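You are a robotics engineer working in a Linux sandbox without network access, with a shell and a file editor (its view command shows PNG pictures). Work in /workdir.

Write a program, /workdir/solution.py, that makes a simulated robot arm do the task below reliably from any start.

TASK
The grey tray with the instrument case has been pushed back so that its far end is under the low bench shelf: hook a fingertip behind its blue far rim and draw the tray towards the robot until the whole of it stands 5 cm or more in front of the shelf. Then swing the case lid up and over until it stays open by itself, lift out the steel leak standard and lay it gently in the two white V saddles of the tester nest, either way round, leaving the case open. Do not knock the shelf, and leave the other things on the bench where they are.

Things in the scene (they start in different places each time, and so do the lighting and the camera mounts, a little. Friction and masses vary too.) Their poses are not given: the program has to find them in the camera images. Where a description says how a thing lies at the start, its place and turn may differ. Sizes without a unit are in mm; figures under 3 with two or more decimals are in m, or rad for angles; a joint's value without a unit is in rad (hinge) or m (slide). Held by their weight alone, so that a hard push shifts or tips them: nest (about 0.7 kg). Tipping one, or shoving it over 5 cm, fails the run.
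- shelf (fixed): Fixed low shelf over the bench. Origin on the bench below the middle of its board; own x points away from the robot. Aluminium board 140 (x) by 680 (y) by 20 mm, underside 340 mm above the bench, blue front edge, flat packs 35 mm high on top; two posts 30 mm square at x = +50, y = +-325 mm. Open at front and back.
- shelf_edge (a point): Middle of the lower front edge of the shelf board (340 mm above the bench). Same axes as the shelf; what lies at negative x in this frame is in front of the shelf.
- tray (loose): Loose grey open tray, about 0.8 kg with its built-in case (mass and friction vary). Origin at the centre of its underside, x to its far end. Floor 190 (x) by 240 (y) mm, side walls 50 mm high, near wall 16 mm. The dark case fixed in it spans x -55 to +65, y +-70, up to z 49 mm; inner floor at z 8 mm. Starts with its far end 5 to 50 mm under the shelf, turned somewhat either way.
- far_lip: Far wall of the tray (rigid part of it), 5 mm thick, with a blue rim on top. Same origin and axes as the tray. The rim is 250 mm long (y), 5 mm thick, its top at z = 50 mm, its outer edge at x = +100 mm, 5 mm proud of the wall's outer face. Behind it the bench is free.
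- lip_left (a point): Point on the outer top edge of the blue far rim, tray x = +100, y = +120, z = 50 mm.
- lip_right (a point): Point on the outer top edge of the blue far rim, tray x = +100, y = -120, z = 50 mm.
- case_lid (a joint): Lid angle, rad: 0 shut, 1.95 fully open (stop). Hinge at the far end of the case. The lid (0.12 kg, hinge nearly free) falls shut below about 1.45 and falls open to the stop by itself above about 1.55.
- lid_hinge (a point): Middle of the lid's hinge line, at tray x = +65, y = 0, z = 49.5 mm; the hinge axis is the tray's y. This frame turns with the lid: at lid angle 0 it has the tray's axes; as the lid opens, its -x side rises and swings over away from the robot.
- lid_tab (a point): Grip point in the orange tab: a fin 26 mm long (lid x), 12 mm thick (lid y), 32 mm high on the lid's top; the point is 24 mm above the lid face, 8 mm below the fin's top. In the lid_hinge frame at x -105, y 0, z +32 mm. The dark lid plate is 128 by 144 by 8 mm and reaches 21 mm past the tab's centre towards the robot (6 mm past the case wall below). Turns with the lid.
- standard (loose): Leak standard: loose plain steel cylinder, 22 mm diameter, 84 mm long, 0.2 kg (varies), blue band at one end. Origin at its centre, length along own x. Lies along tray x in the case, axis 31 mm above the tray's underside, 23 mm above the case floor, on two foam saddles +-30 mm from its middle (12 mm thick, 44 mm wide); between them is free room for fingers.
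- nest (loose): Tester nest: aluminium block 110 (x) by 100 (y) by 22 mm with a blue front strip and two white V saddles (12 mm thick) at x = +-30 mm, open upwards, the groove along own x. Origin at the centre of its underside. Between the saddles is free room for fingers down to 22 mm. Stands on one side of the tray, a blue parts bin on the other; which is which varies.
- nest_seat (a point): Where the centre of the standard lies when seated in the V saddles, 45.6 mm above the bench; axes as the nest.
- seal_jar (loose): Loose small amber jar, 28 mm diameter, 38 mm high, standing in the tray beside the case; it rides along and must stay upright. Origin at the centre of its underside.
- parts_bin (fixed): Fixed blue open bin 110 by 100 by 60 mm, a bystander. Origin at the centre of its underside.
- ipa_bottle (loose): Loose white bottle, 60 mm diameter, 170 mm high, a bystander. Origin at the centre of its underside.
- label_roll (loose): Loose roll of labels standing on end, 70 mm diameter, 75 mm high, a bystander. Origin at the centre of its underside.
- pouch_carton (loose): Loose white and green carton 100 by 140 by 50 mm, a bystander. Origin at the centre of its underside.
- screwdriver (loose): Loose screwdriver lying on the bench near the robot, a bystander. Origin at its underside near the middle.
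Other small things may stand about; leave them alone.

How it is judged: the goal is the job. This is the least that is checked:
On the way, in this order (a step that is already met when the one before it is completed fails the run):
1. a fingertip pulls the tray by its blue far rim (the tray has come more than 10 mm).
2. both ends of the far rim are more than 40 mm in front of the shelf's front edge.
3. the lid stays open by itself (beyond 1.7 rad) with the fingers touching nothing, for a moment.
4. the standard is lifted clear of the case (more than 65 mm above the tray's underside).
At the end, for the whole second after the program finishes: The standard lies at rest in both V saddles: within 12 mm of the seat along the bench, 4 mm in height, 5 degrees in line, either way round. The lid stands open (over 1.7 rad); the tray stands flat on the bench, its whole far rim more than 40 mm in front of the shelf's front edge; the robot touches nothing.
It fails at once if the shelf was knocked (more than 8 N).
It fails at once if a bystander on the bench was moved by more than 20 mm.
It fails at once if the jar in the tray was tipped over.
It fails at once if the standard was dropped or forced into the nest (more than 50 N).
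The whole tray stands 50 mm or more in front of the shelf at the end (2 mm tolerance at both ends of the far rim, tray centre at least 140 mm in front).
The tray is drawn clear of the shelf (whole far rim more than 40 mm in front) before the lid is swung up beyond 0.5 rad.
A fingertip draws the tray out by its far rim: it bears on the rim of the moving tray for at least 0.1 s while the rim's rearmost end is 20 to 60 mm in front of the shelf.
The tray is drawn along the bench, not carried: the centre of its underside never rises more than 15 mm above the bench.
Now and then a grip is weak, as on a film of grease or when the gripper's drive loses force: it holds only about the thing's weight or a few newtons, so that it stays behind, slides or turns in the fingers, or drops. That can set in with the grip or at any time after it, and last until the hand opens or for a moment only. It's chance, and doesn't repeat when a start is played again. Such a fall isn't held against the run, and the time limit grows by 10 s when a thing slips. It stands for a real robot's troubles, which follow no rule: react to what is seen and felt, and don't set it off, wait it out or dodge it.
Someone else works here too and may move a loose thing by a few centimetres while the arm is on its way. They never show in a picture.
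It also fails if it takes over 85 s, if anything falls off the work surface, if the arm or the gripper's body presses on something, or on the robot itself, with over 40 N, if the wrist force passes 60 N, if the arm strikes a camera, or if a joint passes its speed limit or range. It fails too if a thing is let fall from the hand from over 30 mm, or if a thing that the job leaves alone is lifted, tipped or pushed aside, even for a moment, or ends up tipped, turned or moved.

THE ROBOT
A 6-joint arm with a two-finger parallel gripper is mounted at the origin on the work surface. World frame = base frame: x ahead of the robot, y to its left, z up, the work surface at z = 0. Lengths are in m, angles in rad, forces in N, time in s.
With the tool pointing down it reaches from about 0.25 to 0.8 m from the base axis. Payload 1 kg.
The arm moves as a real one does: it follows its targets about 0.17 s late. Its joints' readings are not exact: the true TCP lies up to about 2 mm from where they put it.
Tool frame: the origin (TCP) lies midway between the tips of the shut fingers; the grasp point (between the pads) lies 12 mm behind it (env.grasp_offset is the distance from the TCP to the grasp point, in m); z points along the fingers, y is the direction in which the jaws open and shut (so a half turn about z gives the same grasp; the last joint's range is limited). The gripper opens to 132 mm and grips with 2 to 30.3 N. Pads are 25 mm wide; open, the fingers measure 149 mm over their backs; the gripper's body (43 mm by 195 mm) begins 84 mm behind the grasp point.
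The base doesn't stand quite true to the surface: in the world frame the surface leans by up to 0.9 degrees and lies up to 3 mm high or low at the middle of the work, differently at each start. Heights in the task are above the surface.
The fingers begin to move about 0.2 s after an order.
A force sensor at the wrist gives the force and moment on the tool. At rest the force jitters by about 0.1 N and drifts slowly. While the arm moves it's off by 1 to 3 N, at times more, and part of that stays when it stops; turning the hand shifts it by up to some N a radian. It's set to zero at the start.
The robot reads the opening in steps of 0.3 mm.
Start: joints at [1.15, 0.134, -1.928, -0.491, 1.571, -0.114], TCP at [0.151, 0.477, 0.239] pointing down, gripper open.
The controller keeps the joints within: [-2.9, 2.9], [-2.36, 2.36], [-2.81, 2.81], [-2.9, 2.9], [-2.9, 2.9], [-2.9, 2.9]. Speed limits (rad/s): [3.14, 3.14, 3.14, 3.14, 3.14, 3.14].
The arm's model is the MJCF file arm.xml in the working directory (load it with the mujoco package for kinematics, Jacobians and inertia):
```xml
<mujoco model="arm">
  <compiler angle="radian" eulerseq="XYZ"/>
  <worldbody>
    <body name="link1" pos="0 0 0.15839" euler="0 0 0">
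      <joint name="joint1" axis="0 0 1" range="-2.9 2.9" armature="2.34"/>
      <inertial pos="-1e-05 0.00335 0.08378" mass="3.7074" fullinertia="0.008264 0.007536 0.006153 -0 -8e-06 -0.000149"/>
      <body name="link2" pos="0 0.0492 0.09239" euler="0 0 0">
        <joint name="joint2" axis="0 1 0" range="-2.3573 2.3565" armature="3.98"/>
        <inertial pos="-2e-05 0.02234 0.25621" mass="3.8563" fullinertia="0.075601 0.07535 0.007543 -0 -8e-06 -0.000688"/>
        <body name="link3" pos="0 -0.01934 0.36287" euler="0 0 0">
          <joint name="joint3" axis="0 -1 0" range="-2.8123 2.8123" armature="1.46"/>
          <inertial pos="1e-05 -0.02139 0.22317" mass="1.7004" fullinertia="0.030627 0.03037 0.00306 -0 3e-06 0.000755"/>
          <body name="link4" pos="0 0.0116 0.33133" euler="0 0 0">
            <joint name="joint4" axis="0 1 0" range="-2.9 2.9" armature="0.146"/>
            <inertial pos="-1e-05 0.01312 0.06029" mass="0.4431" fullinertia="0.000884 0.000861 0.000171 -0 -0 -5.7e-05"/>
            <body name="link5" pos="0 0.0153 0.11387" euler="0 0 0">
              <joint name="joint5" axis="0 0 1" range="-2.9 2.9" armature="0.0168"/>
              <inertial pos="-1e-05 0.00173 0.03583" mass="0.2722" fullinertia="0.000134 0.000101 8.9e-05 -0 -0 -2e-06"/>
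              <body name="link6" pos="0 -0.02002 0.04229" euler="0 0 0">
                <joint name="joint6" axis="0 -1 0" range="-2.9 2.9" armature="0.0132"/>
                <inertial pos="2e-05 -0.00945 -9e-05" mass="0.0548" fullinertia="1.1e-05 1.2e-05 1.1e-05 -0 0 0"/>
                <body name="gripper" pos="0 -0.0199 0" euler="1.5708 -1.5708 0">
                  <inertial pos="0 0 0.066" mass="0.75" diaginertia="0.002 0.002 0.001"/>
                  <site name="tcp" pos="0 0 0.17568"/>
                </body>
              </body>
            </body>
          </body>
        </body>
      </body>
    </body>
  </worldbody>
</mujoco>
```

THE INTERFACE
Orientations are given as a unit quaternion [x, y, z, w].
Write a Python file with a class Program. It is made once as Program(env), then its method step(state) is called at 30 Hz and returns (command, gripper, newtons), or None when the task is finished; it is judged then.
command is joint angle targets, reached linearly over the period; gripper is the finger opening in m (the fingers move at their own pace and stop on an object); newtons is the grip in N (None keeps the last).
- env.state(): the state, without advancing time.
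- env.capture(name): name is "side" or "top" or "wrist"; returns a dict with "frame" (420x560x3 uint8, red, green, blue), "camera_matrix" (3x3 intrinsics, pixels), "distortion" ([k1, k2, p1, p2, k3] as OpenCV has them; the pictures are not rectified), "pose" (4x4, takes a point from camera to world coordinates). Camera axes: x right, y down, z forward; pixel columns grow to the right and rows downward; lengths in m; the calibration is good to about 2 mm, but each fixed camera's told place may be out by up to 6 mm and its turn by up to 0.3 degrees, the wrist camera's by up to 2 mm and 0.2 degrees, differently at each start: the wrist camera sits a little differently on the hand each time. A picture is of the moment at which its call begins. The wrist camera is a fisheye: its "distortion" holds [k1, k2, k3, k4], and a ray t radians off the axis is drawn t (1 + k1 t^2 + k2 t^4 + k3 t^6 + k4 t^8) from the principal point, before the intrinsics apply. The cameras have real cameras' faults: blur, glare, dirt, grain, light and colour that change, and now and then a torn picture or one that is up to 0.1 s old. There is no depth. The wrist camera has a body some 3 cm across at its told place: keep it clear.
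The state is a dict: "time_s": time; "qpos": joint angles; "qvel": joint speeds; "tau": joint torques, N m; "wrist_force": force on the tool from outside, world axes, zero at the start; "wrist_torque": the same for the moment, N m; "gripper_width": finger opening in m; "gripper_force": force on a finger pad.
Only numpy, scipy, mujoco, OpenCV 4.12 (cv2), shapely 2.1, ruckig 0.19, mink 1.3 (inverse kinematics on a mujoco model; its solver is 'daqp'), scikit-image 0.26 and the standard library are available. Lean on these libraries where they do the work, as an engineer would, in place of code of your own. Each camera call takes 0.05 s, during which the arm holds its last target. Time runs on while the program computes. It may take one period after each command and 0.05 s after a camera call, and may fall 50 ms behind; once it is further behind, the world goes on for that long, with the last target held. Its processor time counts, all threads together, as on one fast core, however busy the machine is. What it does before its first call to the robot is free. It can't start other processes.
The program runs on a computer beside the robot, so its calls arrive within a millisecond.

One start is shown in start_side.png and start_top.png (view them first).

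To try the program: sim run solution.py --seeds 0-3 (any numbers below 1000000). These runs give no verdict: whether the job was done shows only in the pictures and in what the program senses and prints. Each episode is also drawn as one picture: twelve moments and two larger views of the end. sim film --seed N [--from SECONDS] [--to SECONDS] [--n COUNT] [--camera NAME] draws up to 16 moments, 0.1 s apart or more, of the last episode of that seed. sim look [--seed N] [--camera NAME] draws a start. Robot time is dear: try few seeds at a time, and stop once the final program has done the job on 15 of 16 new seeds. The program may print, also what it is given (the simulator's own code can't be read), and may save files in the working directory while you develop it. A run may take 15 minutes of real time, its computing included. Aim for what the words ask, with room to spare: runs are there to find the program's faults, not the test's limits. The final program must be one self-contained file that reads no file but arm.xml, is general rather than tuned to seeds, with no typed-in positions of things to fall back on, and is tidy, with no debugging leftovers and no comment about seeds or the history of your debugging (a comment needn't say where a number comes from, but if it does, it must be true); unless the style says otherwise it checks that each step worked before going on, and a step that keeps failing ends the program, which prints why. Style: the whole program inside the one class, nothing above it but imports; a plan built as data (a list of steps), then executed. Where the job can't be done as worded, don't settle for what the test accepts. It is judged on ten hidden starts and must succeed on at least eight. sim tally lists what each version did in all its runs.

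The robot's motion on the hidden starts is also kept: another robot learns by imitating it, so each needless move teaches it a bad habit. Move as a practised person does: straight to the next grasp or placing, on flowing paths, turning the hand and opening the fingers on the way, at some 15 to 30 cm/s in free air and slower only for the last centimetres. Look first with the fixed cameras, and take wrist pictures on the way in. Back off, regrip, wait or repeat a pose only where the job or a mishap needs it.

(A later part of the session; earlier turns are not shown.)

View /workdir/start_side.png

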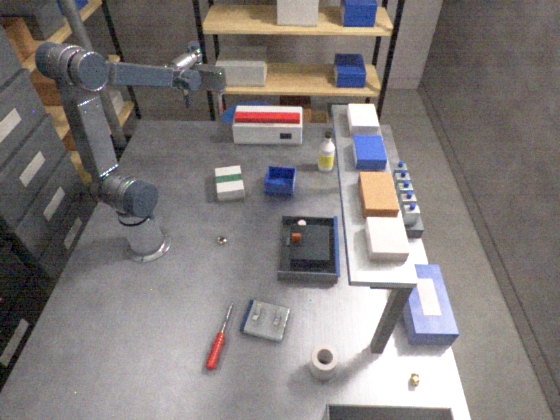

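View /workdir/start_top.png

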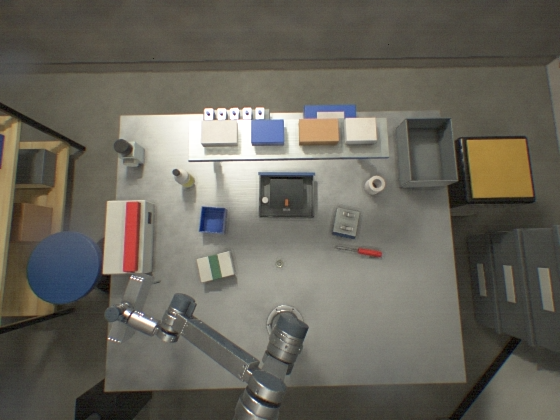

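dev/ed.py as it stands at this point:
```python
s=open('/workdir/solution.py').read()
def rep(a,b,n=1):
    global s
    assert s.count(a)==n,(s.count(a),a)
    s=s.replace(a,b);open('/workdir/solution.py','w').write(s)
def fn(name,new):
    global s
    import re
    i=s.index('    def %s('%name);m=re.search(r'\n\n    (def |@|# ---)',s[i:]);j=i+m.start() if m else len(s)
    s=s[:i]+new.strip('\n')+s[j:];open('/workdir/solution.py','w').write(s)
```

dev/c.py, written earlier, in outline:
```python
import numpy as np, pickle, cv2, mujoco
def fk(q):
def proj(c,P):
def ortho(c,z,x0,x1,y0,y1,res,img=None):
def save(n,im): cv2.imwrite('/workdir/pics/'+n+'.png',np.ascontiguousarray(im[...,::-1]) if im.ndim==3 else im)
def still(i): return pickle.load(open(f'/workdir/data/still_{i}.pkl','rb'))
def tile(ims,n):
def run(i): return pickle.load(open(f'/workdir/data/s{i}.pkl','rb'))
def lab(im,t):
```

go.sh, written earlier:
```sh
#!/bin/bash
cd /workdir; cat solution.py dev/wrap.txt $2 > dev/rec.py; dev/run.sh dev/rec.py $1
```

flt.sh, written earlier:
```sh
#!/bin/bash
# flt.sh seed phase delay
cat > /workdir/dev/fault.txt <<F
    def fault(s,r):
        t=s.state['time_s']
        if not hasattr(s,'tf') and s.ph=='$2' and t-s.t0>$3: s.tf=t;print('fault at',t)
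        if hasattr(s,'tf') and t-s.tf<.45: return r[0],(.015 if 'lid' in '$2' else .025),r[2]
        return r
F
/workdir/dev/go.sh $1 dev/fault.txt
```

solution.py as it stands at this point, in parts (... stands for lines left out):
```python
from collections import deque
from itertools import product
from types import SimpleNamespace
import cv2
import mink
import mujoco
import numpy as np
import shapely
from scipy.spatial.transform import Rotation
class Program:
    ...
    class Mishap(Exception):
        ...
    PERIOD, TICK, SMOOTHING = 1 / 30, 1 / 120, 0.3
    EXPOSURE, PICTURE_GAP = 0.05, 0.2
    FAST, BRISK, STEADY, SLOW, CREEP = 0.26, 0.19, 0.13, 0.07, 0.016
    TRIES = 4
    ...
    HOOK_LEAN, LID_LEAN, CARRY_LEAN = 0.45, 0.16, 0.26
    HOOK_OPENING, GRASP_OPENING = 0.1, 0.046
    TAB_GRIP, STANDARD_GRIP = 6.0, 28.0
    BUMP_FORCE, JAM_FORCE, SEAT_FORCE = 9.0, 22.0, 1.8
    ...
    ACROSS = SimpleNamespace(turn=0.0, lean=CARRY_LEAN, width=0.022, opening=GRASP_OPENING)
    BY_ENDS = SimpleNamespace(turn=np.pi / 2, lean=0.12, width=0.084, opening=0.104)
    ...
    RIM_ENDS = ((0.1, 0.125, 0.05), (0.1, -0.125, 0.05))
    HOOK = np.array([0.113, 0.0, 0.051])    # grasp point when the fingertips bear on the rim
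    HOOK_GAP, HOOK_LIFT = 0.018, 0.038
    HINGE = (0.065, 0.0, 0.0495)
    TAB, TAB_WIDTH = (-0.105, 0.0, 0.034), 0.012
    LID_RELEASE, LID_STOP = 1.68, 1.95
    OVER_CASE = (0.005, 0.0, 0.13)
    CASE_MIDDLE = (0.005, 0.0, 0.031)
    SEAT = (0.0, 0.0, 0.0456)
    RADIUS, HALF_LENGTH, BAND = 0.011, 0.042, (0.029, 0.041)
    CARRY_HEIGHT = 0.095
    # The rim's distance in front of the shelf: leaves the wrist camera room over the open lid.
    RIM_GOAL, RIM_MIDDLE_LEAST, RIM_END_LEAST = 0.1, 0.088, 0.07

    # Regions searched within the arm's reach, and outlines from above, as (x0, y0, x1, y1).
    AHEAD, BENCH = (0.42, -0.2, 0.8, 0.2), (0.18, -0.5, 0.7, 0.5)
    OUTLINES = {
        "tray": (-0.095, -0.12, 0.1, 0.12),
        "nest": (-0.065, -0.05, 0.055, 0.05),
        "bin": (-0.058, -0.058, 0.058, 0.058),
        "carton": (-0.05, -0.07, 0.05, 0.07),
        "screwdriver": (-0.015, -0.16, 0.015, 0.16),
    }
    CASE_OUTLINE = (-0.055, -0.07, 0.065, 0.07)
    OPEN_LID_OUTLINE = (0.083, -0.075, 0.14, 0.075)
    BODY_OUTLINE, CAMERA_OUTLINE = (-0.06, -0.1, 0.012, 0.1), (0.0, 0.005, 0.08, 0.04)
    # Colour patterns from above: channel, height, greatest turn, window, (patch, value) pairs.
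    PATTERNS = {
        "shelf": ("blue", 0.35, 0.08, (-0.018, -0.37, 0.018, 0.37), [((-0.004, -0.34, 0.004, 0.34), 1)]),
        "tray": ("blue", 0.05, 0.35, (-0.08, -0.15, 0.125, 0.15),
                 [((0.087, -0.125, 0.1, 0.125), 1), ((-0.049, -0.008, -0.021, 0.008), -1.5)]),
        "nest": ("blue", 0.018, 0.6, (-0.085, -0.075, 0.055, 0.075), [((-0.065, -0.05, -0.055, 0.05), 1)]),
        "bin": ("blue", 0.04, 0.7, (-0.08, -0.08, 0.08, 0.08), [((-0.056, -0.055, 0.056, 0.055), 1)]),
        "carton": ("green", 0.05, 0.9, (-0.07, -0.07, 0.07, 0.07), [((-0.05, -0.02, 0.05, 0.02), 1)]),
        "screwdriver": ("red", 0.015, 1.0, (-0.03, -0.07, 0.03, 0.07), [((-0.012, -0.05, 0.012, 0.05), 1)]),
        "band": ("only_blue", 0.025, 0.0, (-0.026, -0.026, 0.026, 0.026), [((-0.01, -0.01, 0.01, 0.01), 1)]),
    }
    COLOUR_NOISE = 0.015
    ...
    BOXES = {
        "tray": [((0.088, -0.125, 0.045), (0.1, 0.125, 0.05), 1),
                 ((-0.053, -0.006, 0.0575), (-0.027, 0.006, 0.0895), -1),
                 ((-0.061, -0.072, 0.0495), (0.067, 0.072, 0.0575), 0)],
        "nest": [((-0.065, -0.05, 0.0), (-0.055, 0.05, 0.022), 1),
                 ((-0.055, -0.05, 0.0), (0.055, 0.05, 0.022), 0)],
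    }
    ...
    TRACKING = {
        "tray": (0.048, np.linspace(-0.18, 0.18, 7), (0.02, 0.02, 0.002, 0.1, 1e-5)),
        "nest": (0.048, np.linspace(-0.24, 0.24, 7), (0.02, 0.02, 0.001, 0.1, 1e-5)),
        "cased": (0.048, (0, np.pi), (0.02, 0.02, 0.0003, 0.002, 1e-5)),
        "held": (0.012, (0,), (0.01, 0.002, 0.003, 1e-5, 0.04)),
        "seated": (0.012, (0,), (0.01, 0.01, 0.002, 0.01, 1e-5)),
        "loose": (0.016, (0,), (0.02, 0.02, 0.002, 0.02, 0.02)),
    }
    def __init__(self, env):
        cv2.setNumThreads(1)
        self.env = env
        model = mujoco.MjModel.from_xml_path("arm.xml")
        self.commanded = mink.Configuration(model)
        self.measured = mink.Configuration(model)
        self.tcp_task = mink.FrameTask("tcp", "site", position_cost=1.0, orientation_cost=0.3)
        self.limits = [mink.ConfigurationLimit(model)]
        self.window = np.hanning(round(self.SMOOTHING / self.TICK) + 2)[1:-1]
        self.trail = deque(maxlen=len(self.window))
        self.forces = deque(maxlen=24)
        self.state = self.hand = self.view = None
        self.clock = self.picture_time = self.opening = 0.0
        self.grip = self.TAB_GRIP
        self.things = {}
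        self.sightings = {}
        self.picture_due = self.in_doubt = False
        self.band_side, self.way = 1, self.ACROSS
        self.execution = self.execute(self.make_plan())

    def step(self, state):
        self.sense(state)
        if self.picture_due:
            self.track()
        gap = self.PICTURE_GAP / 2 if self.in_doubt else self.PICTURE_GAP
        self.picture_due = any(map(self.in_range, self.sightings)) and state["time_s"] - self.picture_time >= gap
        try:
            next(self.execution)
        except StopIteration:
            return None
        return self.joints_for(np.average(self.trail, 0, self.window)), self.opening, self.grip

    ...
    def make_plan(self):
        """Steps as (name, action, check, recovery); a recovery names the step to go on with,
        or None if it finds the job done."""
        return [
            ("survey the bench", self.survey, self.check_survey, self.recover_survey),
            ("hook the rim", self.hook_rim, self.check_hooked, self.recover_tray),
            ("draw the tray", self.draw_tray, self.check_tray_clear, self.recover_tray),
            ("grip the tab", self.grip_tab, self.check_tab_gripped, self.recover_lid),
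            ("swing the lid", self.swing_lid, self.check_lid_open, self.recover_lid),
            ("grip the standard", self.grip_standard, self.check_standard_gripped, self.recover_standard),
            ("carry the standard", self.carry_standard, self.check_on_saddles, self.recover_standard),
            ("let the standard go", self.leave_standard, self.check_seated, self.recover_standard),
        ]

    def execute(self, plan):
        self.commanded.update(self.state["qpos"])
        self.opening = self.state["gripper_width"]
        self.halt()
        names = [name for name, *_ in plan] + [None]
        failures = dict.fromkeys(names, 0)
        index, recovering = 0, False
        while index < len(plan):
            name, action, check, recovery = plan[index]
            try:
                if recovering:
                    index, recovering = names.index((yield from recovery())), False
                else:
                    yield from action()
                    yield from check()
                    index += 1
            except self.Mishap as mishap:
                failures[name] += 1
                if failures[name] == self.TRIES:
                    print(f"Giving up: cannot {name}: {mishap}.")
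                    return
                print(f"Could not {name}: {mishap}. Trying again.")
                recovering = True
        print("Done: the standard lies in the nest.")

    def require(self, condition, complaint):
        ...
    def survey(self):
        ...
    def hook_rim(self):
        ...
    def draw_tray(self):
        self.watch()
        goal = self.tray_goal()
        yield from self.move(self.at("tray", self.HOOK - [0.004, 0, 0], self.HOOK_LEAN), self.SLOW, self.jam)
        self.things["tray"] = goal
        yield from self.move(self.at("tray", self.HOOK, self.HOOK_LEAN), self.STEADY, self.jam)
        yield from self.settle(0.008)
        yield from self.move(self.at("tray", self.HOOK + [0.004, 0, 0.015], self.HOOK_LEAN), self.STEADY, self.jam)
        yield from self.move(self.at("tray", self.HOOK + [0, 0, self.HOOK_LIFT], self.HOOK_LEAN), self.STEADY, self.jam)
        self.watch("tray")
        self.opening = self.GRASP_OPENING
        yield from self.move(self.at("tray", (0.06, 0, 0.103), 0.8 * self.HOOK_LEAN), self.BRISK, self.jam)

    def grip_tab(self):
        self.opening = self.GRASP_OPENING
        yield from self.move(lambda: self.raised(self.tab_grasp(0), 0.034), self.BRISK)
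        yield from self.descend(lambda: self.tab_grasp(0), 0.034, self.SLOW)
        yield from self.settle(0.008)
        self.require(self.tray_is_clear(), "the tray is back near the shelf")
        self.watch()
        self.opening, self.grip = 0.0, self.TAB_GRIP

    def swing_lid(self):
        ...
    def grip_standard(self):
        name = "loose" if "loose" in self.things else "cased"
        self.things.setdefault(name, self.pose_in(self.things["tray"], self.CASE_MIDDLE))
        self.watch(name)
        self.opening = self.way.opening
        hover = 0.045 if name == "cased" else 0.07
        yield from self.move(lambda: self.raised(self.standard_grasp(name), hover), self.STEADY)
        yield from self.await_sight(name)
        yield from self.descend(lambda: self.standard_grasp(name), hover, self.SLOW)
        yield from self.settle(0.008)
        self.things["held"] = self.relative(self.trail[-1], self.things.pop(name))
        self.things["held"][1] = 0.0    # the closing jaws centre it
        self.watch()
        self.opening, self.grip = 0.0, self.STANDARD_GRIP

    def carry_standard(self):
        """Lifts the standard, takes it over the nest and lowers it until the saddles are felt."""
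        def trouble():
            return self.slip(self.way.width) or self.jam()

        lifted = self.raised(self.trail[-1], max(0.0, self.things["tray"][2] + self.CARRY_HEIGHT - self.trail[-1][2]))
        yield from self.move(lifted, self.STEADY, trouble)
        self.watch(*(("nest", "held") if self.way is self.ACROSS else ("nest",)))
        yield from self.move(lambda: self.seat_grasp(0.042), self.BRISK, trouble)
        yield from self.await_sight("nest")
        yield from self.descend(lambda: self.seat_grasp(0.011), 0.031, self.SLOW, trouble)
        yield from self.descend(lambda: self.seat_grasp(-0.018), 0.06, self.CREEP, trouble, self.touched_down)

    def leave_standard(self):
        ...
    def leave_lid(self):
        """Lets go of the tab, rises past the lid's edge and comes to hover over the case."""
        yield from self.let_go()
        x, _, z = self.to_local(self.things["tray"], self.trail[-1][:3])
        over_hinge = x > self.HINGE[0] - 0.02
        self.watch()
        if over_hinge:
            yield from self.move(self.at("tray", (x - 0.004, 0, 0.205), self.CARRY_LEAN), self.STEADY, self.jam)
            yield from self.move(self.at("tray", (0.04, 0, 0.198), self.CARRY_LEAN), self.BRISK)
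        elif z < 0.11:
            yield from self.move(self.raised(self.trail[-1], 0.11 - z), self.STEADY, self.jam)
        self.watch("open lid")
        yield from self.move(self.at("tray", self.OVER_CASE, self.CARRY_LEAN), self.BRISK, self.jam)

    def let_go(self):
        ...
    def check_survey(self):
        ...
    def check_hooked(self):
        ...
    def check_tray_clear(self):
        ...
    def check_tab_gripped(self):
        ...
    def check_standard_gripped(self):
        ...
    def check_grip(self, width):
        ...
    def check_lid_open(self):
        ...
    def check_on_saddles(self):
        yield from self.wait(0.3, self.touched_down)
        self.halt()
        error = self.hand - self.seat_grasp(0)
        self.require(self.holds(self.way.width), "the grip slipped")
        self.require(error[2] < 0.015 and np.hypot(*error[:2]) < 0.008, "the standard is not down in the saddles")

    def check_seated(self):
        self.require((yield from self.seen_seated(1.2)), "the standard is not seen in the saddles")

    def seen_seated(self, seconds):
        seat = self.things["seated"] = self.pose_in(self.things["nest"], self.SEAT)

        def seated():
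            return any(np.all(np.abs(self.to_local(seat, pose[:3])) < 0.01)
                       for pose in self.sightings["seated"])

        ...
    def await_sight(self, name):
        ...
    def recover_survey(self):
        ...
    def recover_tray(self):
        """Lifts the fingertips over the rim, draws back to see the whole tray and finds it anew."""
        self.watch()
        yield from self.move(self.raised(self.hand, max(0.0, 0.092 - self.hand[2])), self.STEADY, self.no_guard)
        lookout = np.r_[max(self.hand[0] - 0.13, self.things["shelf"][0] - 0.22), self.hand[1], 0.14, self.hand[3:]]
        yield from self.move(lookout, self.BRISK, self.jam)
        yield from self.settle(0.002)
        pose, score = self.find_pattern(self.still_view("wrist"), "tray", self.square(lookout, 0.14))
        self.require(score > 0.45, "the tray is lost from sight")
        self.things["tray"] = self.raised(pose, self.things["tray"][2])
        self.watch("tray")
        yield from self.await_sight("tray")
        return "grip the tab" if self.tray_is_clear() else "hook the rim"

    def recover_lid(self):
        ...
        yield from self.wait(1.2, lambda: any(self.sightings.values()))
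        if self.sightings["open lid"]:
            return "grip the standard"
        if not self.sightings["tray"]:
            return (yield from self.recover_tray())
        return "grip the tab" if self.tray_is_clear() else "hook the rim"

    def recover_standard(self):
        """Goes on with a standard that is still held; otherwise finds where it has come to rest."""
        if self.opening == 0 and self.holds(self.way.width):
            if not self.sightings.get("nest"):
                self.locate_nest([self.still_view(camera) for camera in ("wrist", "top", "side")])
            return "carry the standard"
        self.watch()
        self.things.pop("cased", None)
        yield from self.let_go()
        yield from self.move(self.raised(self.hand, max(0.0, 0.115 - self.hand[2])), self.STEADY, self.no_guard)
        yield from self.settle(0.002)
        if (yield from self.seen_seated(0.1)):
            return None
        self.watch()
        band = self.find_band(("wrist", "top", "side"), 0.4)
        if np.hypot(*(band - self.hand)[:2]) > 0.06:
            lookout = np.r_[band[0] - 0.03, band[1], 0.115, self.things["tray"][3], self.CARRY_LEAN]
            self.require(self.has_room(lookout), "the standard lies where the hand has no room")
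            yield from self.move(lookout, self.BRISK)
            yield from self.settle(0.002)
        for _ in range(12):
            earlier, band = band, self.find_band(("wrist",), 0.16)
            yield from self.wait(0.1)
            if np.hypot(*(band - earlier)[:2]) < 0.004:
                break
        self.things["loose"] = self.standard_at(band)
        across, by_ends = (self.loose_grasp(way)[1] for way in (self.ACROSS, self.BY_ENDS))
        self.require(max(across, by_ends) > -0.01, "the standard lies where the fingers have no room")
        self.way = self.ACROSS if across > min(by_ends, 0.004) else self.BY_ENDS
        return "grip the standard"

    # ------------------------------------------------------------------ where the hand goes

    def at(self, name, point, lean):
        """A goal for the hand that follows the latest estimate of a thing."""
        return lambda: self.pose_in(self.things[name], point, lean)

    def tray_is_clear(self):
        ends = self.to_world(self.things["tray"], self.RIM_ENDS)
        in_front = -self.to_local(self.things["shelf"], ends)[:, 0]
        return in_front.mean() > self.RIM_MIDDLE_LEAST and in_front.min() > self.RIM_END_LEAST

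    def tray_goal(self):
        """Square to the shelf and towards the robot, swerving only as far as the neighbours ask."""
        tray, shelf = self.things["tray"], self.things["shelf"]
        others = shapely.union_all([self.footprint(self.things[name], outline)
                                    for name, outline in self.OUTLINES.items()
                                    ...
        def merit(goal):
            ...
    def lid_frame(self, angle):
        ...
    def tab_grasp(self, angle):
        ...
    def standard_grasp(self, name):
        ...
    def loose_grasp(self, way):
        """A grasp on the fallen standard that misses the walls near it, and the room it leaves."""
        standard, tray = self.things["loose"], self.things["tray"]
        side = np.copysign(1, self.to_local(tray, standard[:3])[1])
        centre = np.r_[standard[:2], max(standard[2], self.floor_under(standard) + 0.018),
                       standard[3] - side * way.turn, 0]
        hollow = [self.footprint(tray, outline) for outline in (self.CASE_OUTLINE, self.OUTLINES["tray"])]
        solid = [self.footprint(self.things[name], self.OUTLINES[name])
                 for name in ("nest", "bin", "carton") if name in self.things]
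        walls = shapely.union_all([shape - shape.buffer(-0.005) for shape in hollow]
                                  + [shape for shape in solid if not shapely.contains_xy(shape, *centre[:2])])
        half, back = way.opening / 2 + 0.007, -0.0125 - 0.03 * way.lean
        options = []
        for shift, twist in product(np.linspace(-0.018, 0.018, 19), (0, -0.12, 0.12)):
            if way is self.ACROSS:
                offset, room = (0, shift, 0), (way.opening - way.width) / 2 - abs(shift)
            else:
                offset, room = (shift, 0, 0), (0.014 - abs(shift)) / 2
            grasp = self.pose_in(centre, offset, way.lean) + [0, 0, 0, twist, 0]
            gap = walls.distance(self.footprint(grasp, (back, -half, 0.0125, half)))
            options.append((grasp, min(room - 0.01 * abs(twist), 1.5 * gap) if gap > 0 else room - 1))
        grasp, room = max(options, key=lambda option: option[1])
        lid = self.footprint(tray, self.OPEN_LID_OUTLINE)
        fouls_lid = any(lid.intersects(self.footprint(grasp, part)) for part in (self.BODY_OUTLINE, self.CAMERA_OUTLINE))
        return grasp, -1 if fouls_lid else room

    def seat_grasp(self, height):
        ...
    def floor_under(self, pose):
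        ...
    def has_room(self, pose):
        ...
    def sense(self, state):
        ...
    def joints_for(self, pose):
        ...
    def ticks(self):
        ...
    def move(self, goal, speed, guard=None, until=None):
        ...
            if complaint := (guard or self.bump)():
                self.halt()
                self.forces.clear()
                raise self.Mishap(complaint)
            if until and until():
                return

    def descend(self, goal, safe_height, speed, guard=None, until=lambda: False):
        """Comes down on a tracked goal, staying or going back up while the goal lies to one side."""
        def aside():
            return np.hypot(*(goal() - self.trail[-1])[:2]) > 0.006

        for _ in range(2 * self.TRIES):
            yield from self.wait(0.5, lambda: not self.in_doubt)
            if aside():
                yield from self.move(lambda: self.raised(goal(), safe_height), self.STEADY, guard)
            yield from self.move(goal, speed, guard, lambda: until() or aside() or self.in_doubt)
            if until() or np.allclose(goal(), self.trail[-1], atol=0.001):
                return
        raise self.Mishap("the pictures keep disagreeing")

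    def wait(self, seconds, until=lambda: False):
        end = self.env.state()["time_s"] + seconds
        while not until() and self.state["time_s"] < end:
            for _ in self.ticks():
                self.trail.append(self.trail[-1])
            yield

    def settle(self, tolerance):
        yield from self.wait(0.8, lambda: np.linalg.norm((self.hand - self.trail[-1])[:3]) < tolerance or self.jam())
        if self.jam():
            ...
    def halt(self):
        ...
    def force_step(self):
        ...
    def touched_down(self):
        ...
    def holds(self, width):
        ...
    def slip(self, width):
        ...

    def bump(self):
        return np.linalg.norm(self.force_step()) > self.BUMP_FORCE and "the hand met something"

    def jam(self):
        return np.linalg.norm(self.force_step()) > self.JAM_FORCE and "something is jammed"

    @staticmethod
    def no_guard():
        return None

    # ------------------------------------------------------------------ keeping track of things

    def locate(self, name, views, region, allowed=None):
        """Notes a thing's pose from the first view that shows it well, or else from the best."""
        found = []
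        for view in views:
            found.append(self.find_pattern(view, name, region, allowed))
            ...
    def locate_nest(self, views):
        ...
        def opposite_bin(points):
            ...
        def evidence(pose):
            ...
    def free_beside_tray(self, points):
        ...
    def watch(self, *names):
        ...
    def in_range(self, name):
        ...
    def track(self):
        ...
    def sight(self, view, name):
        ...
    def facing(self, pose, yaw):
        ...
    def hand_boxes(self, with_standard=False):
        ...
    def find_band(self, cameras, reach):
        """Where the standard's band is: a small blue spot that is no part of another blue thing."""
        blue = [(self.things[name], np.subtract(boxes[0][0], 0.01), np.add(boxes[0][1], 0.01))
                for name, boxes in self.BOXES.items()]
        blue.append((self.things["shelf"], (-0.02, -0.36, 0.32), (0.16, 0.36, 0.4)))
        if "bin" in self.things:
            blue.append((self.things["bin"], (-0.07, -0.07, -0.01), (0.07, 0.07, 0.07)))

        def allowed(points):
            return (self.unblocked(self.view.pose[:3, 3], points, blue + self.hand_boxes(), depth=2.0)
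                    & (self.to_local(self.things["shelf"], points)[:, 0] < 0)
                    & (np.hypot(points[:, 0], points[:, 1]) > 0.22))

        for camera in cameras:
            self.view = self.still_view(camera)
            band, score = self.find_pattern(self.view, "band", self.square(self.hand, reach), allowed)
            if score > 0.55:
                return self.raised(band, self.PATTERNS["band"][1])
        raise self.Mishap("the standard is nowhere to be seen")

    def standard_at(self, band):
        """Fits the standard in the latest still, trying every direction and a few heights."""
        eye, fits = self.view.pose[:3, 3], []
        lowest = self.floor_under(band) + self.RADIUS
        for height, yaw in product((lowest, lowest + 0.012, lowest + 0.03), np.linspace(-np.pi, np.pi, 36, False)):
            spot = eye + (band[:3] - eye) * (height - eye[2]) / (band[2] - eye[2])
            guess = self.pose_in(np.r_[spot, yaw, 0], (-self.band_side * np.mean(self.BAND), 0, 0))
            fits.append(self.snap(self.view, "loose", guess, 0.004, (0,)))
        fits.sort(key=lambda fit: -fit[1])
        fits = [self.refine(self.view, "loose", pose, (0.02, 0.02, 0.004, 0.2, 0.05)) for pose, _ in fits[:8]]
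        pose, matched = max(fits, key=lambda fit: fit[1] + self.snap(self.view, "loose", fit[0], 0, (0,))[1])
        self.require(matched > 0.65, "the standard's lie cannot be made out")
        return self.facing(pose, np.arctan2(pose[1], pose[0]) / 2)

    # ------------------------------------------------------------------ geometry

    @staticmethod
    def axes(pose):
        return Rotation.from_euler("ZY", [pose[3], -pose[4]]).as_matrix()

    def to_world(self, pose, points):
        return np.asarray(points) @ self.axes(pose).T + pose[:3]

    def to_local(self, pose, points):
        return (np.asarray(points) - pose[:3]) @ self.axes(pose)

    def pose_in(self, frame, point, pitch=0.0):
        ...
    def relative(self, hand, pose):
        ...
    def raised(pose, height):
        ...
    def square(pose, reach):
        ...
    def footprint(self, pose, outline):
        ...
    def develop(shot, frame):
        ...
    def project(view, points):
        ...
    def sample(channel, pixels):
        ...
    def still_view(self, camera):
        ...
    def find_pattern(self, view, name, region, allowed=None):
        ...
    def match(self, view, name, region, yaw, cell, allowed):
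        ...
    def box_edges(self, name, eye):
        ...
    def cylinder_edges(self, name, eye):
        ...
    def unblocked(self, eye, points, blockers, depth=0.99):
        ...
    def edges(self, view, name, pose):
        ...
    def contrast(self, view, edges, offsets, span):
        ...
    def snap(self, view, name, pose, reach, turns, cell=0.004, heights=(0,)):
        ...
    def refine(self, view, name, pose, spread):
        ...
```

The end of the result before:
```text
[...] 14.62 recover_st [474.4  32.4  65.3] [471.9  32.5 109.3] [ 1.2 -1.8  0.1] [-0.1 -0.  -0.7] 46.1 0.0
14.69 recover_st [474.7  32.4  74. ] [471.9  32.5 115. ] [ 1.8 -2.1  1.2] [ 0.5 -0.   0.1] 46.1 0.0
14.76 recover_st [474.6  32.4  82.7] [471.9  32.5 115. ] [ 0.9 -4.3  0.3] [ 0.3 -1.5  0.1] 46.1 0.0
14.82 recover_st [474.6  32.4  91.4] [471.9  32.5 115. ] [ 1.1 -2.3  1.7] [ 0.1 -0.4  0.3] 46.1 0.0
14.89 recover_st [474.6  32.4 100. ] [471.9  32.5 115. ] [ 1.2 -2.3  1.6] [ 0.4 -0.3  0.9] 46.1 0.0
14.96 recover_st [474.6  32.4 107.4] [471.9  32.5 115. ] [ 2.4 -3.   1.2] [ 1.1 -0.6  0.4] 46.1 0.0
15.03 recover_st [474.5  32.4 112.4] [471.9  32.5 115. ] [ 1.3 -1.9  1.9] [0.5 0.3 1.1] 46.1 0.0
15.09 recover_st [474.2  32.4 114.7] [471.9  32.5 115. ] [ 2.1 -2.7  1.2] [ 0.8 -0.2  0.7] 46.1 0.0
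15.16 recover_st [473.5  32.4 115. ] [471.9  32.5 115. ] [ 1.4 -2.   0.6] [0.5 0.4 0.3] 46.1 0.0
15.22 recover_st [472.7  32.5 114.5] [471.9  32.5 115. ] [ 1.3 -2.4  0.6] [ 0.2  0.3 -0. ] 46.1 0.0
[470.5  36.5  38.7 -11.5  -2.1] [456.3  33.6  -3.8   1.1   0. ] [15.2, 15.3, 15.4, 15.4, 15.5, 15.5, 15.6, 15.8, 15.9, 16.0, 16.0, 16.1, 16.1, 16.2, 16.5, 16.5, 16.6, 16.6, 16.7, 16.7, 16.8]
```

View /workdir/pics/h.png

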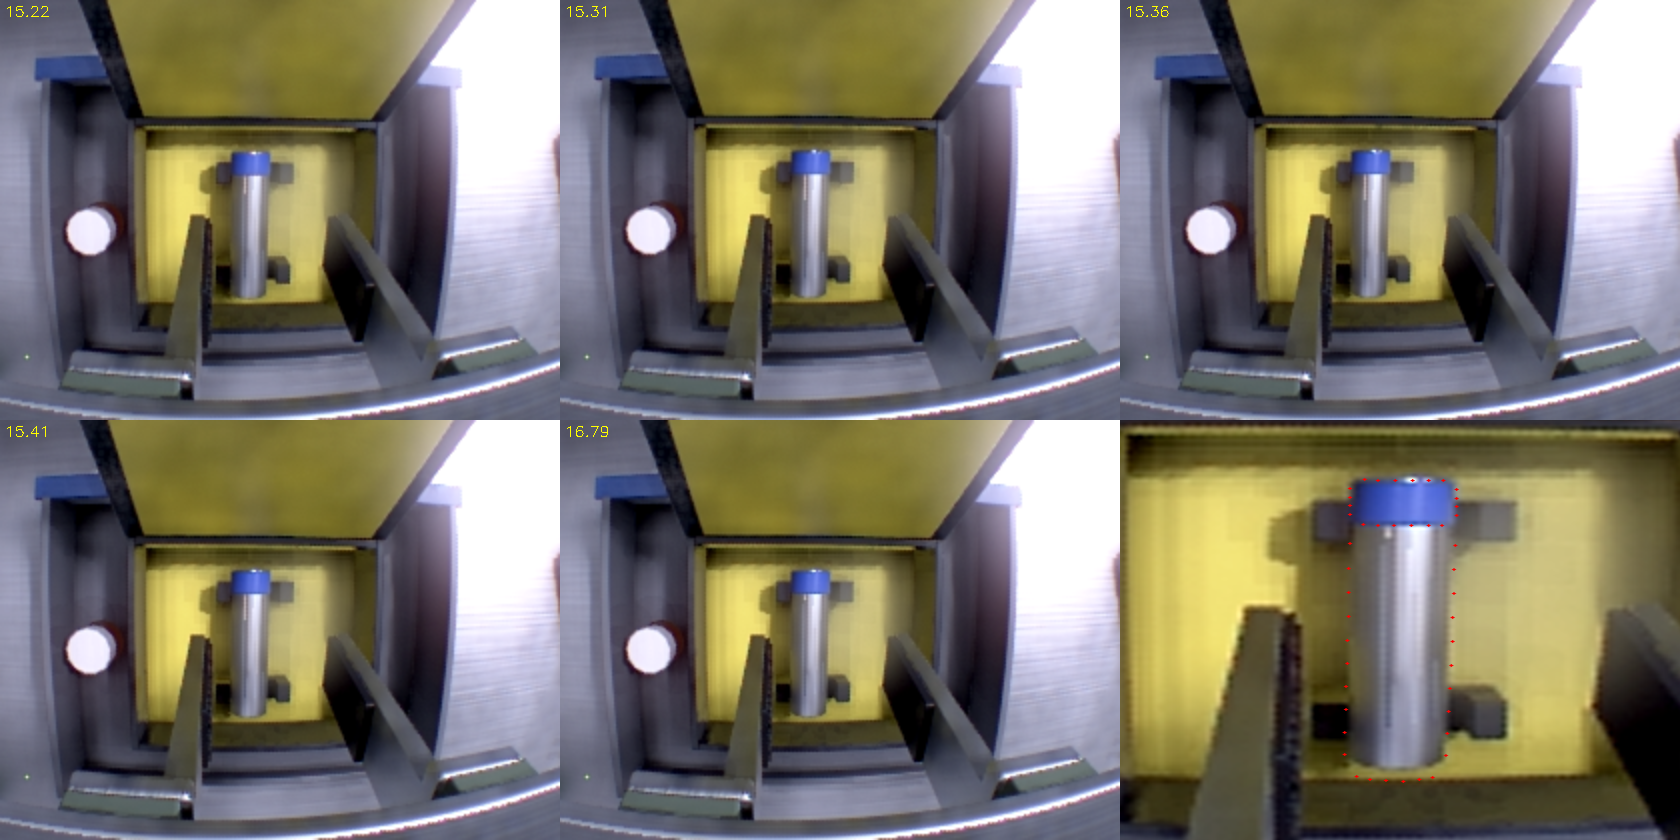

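```bash
cd /workdir/dev; python - <<'E'
from ed import *
rep("    BODY_OUTLINE, CAMERA_OUTLINE = (-0.06, -0.1, 0.012, 0.1), (0.0, 0.005, 0.08, 0.04)\n","    BODY_OUTLINE = (-0.06, -0.1, 0.012, 0.1)\n")
rep("    CARRY_HEIGHT = 0.095\n","    CAMERA_SIDES = ((0.082, 0.005, 0.143), (0.082, 0.04, 0.143))\n    CARRY_HEIGHT, LOOKOUT_HEIGHT = 0.095, 0.115\n")
rep('''        lid = self.footprint(tray, self.OPEN_LID_OUTLINE)
        fouls_lid = any(lid.intersects(self.footprint(grasp, part)) for part in (self.BODY_OUTLINE, self.CAMERA_OUTLINE))
''','''        parts = [self.footprint(grasp, self.BODY_OUTLINE), shapely.LineString(self.to_world(grasp, self.CAMERA_SIDES))]
        fouls_lid = shapely.intersects(self.footprint(tray, self.OPEN_LID_OUTLINE), parts).any()
''')
rep('''        yield from self.descend(lambda: self.seat_grasp(0.011), 0.031, self.SLOW, trouble)
        yield from self.descend(lambda: self.seat_grasp(-0.018), 0.06, self.CREEP, trouble, self.touched_down)
''','''        yield from self.descend(lambda: self.seat_grasp(-0.018), 0.06, speed, trouble, landed)
''')
rep('''        lifted = self.raised(self.trail[-1], max(0.0, self.things["tray"][2] + self.CARRY_HEIGHT - self.trail[-1][2]))
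        yield from self.move(lifted, self.STEADY, trouble)
''','''        def speed():
            return self.SLOW if self.trail[-1][2] > self.seat_grasp(0.012)[2] else self.CREEP

        def landed():
            return self.hand[2] < self.seat_grasp(0.02)[2] and self.touched_down()

        yield from self.rise(self.CARRY_HEIGHT, trouble)
''')
fn("move",'''
    def move(self, goal, speed, guard=None, until=lambda: False):
        """Leads the hand straight to a goal; goal and speed may be functions. The arm is sent a
        running mean of the lead point's trail, so that consecutive moves blend. A guard's
        complaint stops the arm and is raised as a mishap."""
        while True:
            target = goal() if callable(goal) else goal
            for _ in self.ticks():
                gap, stride = target - self.trail[-1], (speed() if callable(speed) else speed) * self.TICK
                strides = max(np.linalg.norm(gap[:3]), self.TURN_RADIUS * np.abs(gap[3:]).max()) / stride
                self.trail.append(self.trail[-1] + gap / max(strides, 1))
                if strides <= 1:
                    return
            yield
            if complaint := (guard or self.bump)():
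                self.halt(self.hand if self.bump() else self.setpoint())
                self.forces.clear()
                raise self.Mishap(complaint)
            if until():
                return

    def rise(self, height, guard):
        """Goes straight up to a height over the bench, unless already above it."""
        climb = self.things["tray"][2] + height - self.trail[-1][2]
        yield from self.move(self.raised(self.trail[-1], max(climb, 0.0)), self.STEADY, guard)
''')
fn("descend",'''
    def descend(self, goal, safe_height, speed, guard=None, until=lambda: False):
        """Comes down on a tracked goal, staying or going back up while the goal lies to one side."""
        def aside():
            return np.hypot(*(goal() - self.trail[-1])[:2]) > 0.009

        def just_below():
            target = goal()
            return self.raised(target, max(self.trail[-1][2] - 0.008 - target[2], 0.0))

        for _ in range(2 * self.TRIES):
            yield from self.wait(0.5, lambda: not self.in_doubt)
            if aside():
                yield from self.move(lambda: self.raised(goal(), safe_height), self.STEADY, guard)
            yield from self.move(just_below, speed, guard, lambda: until() or aside() or self.in_doubt)
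            if until() or np.allclose(goal(), self.trail[-1], atol=0.001):
                return
        raise self.Mishap("the pictures keep disagreeing")
''')
fn("halt",'''
    def setpoint(self):
        return np.average(self.trail, 0, self.window)

    def halt(self, pose):
        self.trail.extend([pose] * self.trail.maxlen)
''')
rep("self.halt()","self.halt(self.hand)",3)
rep("self.joints_for(np.average(self.trail, 0, self.window))","self.joints_for(self.setpoint())")
rep("    TRIES = 4\n","    TURN_RADIUS = 0.18    # a turn of the hand takes as long as an arc of this radius\n    TRIES = 4\n")
rep('''        elif z < 0.11:
            yield from self.move(self.raised(self.trail[-1], 0.11 - z), self.STEADY, self.jam)
''','''        else:
            yield from self.rise(0.11, self.jam)
''')
rep('''        x, _, z = self.to_local(self.things["tray"], self.trail[-1][:3])
        over_hinge = x > self.HINGE[0] - 0.02
        self.watch()
        if over_hinge:''','''        self.watch()
        x = self.to_local(self.things["tray"], self.trail[-1][:3])[0]
        if x > self.HINGE[0] - 0.02:''')
rep("yield from self.move(self.raised(self.hand, max(0.0, 0.092 - self.hand[2])), self.STEADY, self.no_guard)","yield from self.rise(self.HOOK[2] + self.HOOK_LIFT, self.jam)")
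rep('''

    @staticmethod
    def no_guard():
        return None''','')
fn("recover_standard",'''
    def recover_standard(self):
        """Goes on with a standard that is still held; otherwise finds where it has come to rest."""
        if self.opening == 0 and self.holds(self.way.width):
            if not self.sightings.get("nest"):
                self.locate_nest([self.still_view(camera) for camera in ("wrist", "top", "side")])
            return "carry the standard"
        self.watch()
        self.things.pop("loose", None)
        yield from self.let_go()
        cradle = self.pose_in(self.things["tray"], self.CRADLE)
        if np.hypot(*(cradle - self.hand)[:2]) < 0.03:
            yield from self.rise(self.CRADLE[2] + 0.045, self.jam)
            yield from self.settle(0.012)
            if (yield from self.seen_at("cased", cradle, 0.3)):
                self.way = self.ACROSS
                return "grip the standard"
        yield from self.rise(self.LOOKOUT_HEIGHT, self.jam)
        yield from self.settle(0.002)
        if (yield from self.seen_at("seated", self.pose_in(self.things["nest"], self.SEAT), 0.1)):
            return None
        yield from self.find_fallen_standard()
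        across, by_ends = (self.loose_grasp(way)[1] for way in (self.ACROSS, self.BY_ENDS))
        self.require(max(across, by_ends) > -0.01, "the standard lies where the fingers have no room")
        self.way = self.ACROSS if across > min(by_ends, 0.004) else self.BY_ENDS
        return "grip the standard"

    def find_fallen_standard(self):
        """Goes to look down on the blue band, waits for it to stop rolling and fits the standard."""
        band, view = self.find_band(("wrist", "top", "side"), 0.4)
        if np.hypot(*(band - self.hand)[:2]) > 0.06:
            lookout = np.r_[band[0] - 0.03, band[1], self.trail[-1][2], self.things["tray"][3], self.CARRY_LEAN]
            self.require(self.has_room(lookout), "the standard lies where the hand has no room")
            yield from self.move(lookout, self.BRISK)
            yield from self.settle(0.002)
        for _ in range(12):
            earlier, (band, view) = band, self.find_band(("wrist",), 0.16)
            yield from self.wait(0.1)
            if np.hypot(*(band - earlier)[:2]) < 0.004:
                break
        self.things["loose"] = self.standard_at(view, band)
''')
fn("check_seated",'''
    def check_seated(self):
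        seated = yield from self.seen_at("seated", self.pose_in(self.things["nest"], self.SEAT), 1.2)
        self.require(seated, "the standard is not seen in the saddles")
''')
fn("seen_seated",'''
    def seen_at(self, name, place, seconds):
        """Whether the wrist camera shows the standard lying at a given place."""
        def there():
            return any(np.abs(self.to_local(place, pose[:3])).max() < 0.01 for pose in self.sightings[name])

        self.things[name] = place
        self.watch(name)
        self.picture_time = 0.0
        yield from self.wait(seconds, there)
        seen = there()
        self.watch()
        return seen
''')
rep("CASE_MIDDLE = (0.005, 0.0, 0.031)","CRADLE = (0.013, 0.0, 0.031)")
rep('''        self.things.setdefault(name, self.pose_in(self.things["tray"], self.CASE_MIDDLE))
''','''        self.things.setdefault(name, self.pose_in(self.things["tray"], self.CRADLE))
''')
rep("self.state = self.hand = self.view = None","self.state = self.hand = None")
rep('''return self.raised(band, self.PATTERNS["band"][1])''','''return self.raised(band, self.PATTERNS["band"][1]), view''')
rep('''"""Where the standard's band is: a small blue spot that is no part of another blue thing."""''','''"""The standard's band, a small blue spot that is no part of another thing, and the view of it."""''')
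rep("def standard_at(self, band):","def standard_at(self, view, band):")
rep("Fits the standard in the latest still, trying","Fits the standard to its band, trying")
import ed
rep("self.view","view",ed.s.count("self.view"))
rep("(lowest, lowest + 0.012, lowest + 0.03)","lowest + np.array([0, 0.012, 0.024])")
E
for s in 2 3 4 5 12 13 14 15 23 25 32 34 37 39 41 43; do python - <<E
import sys;sys.path.insert(0,'.')
from c import *
p=[p for p in run($s)['pics'] if p['seen'].get('cased') is not None][-1];print($s,((p['seen']['cased']-p['things']['tray'])*1e3).round(1)[:2],p['side'],end='; ')
E
done; ./flt.sh 15 carry_standard 0.1; ./flt.sh 9 carry_standard 0.62; ./flt.sh 16 carry_standard 0.5;  ./go.sh 37
```

```text
2 [10.3 -0.7] 1; 3 [13.1  2.7] 1; 4 [13.9 -4. ] 1; 5 [12.6  3.2] 1; 12 [14.2 -1.4] 1; 13 [11.5  3.8] 1; 14 [11.9 -0.3] 1; 15 [13.6 -0.9] 1; 23 [12.2 -1.6] 1; 25 [ 7.3 -0.2] 1; 32 [12.5  3. ] 1; 34 [11.5 -1.7] 1; 37 [11.7  0.9] 1; 39 [20.  -5.9] 1; 41 [8.7 0.2] 1; 43 [12.7  1. ] 1; seed 15: ran (24.53 s, 0.3 s of it while the program computed)
  peaks (forces smoothed over 0.04 s; joint_speed as a share of its limit): {'wrist_N': 8.32, 'joint_speed': 0.26}
  printed:
    fault at 13.5333
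    Could not carry the standard: the grip slipped. Trying again.
    Could not carry the standard: the standard lies where the hand has no room. Trying again.
    Done: the standard lies in the nest.
seed 15 drawn, picture: /workdir/pics/film_77_15.png
1 run
seed 9: ran (24.79 s, 0.33 s of it while the program computed)
  peaks (forces smoothed over 0.04 s; joint_speed as a share of its limit): {'wrist_N': 10.71, 'joint_speed': 0.26}; upsets: ['nest was moved 22 mm at 14.8 s']
  printed:
    fault at 13.9917
    Could not carry the standard: the grip slipped. Trying again.
    Done: the standard lies in the nest.
seed 9 drawn, picture: /workdir/pics/film_78_9.png
1 run
seed 16: ran (32.2 s, 0.3 s of it while the program computed)
  peaks (forces smoothed over 0.04 s; joint_speed as a share of its limit): {'wrist_N': 32.67, 'joint_speed': 0.32}; upsets: ['nest was moved 20 mm at 2.0 s']
  printed:
    fault at 14.1667
    Could not carry the standard: the grip slipped. Trying again.
    Could not carry the standard: the standard lies where the fingers have no room. Trying again.
    Could not grip the standard: the fingers closed to 4 mm. Trying again.
    Could not grip the standard: the fingers closed to 9 mm. Trying again.
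    Done: the standard lies in the nest.
seed 16 drawn, picture: /workdir/pics/film_79_16.png
1 run
seed 37: ran (20.19 s, 0.24 s of it while the program computed)
  peaks (forces smoothed over 0.04 s; joint_speed as a share of its limit): {'wrist_N': 8.04, 'joint_speed': 0.29}
  printed:
    Done: the standard lies in the nest.
seed 37 drawn, picture: /workdir/pics/film_80_37.png
1 run
```

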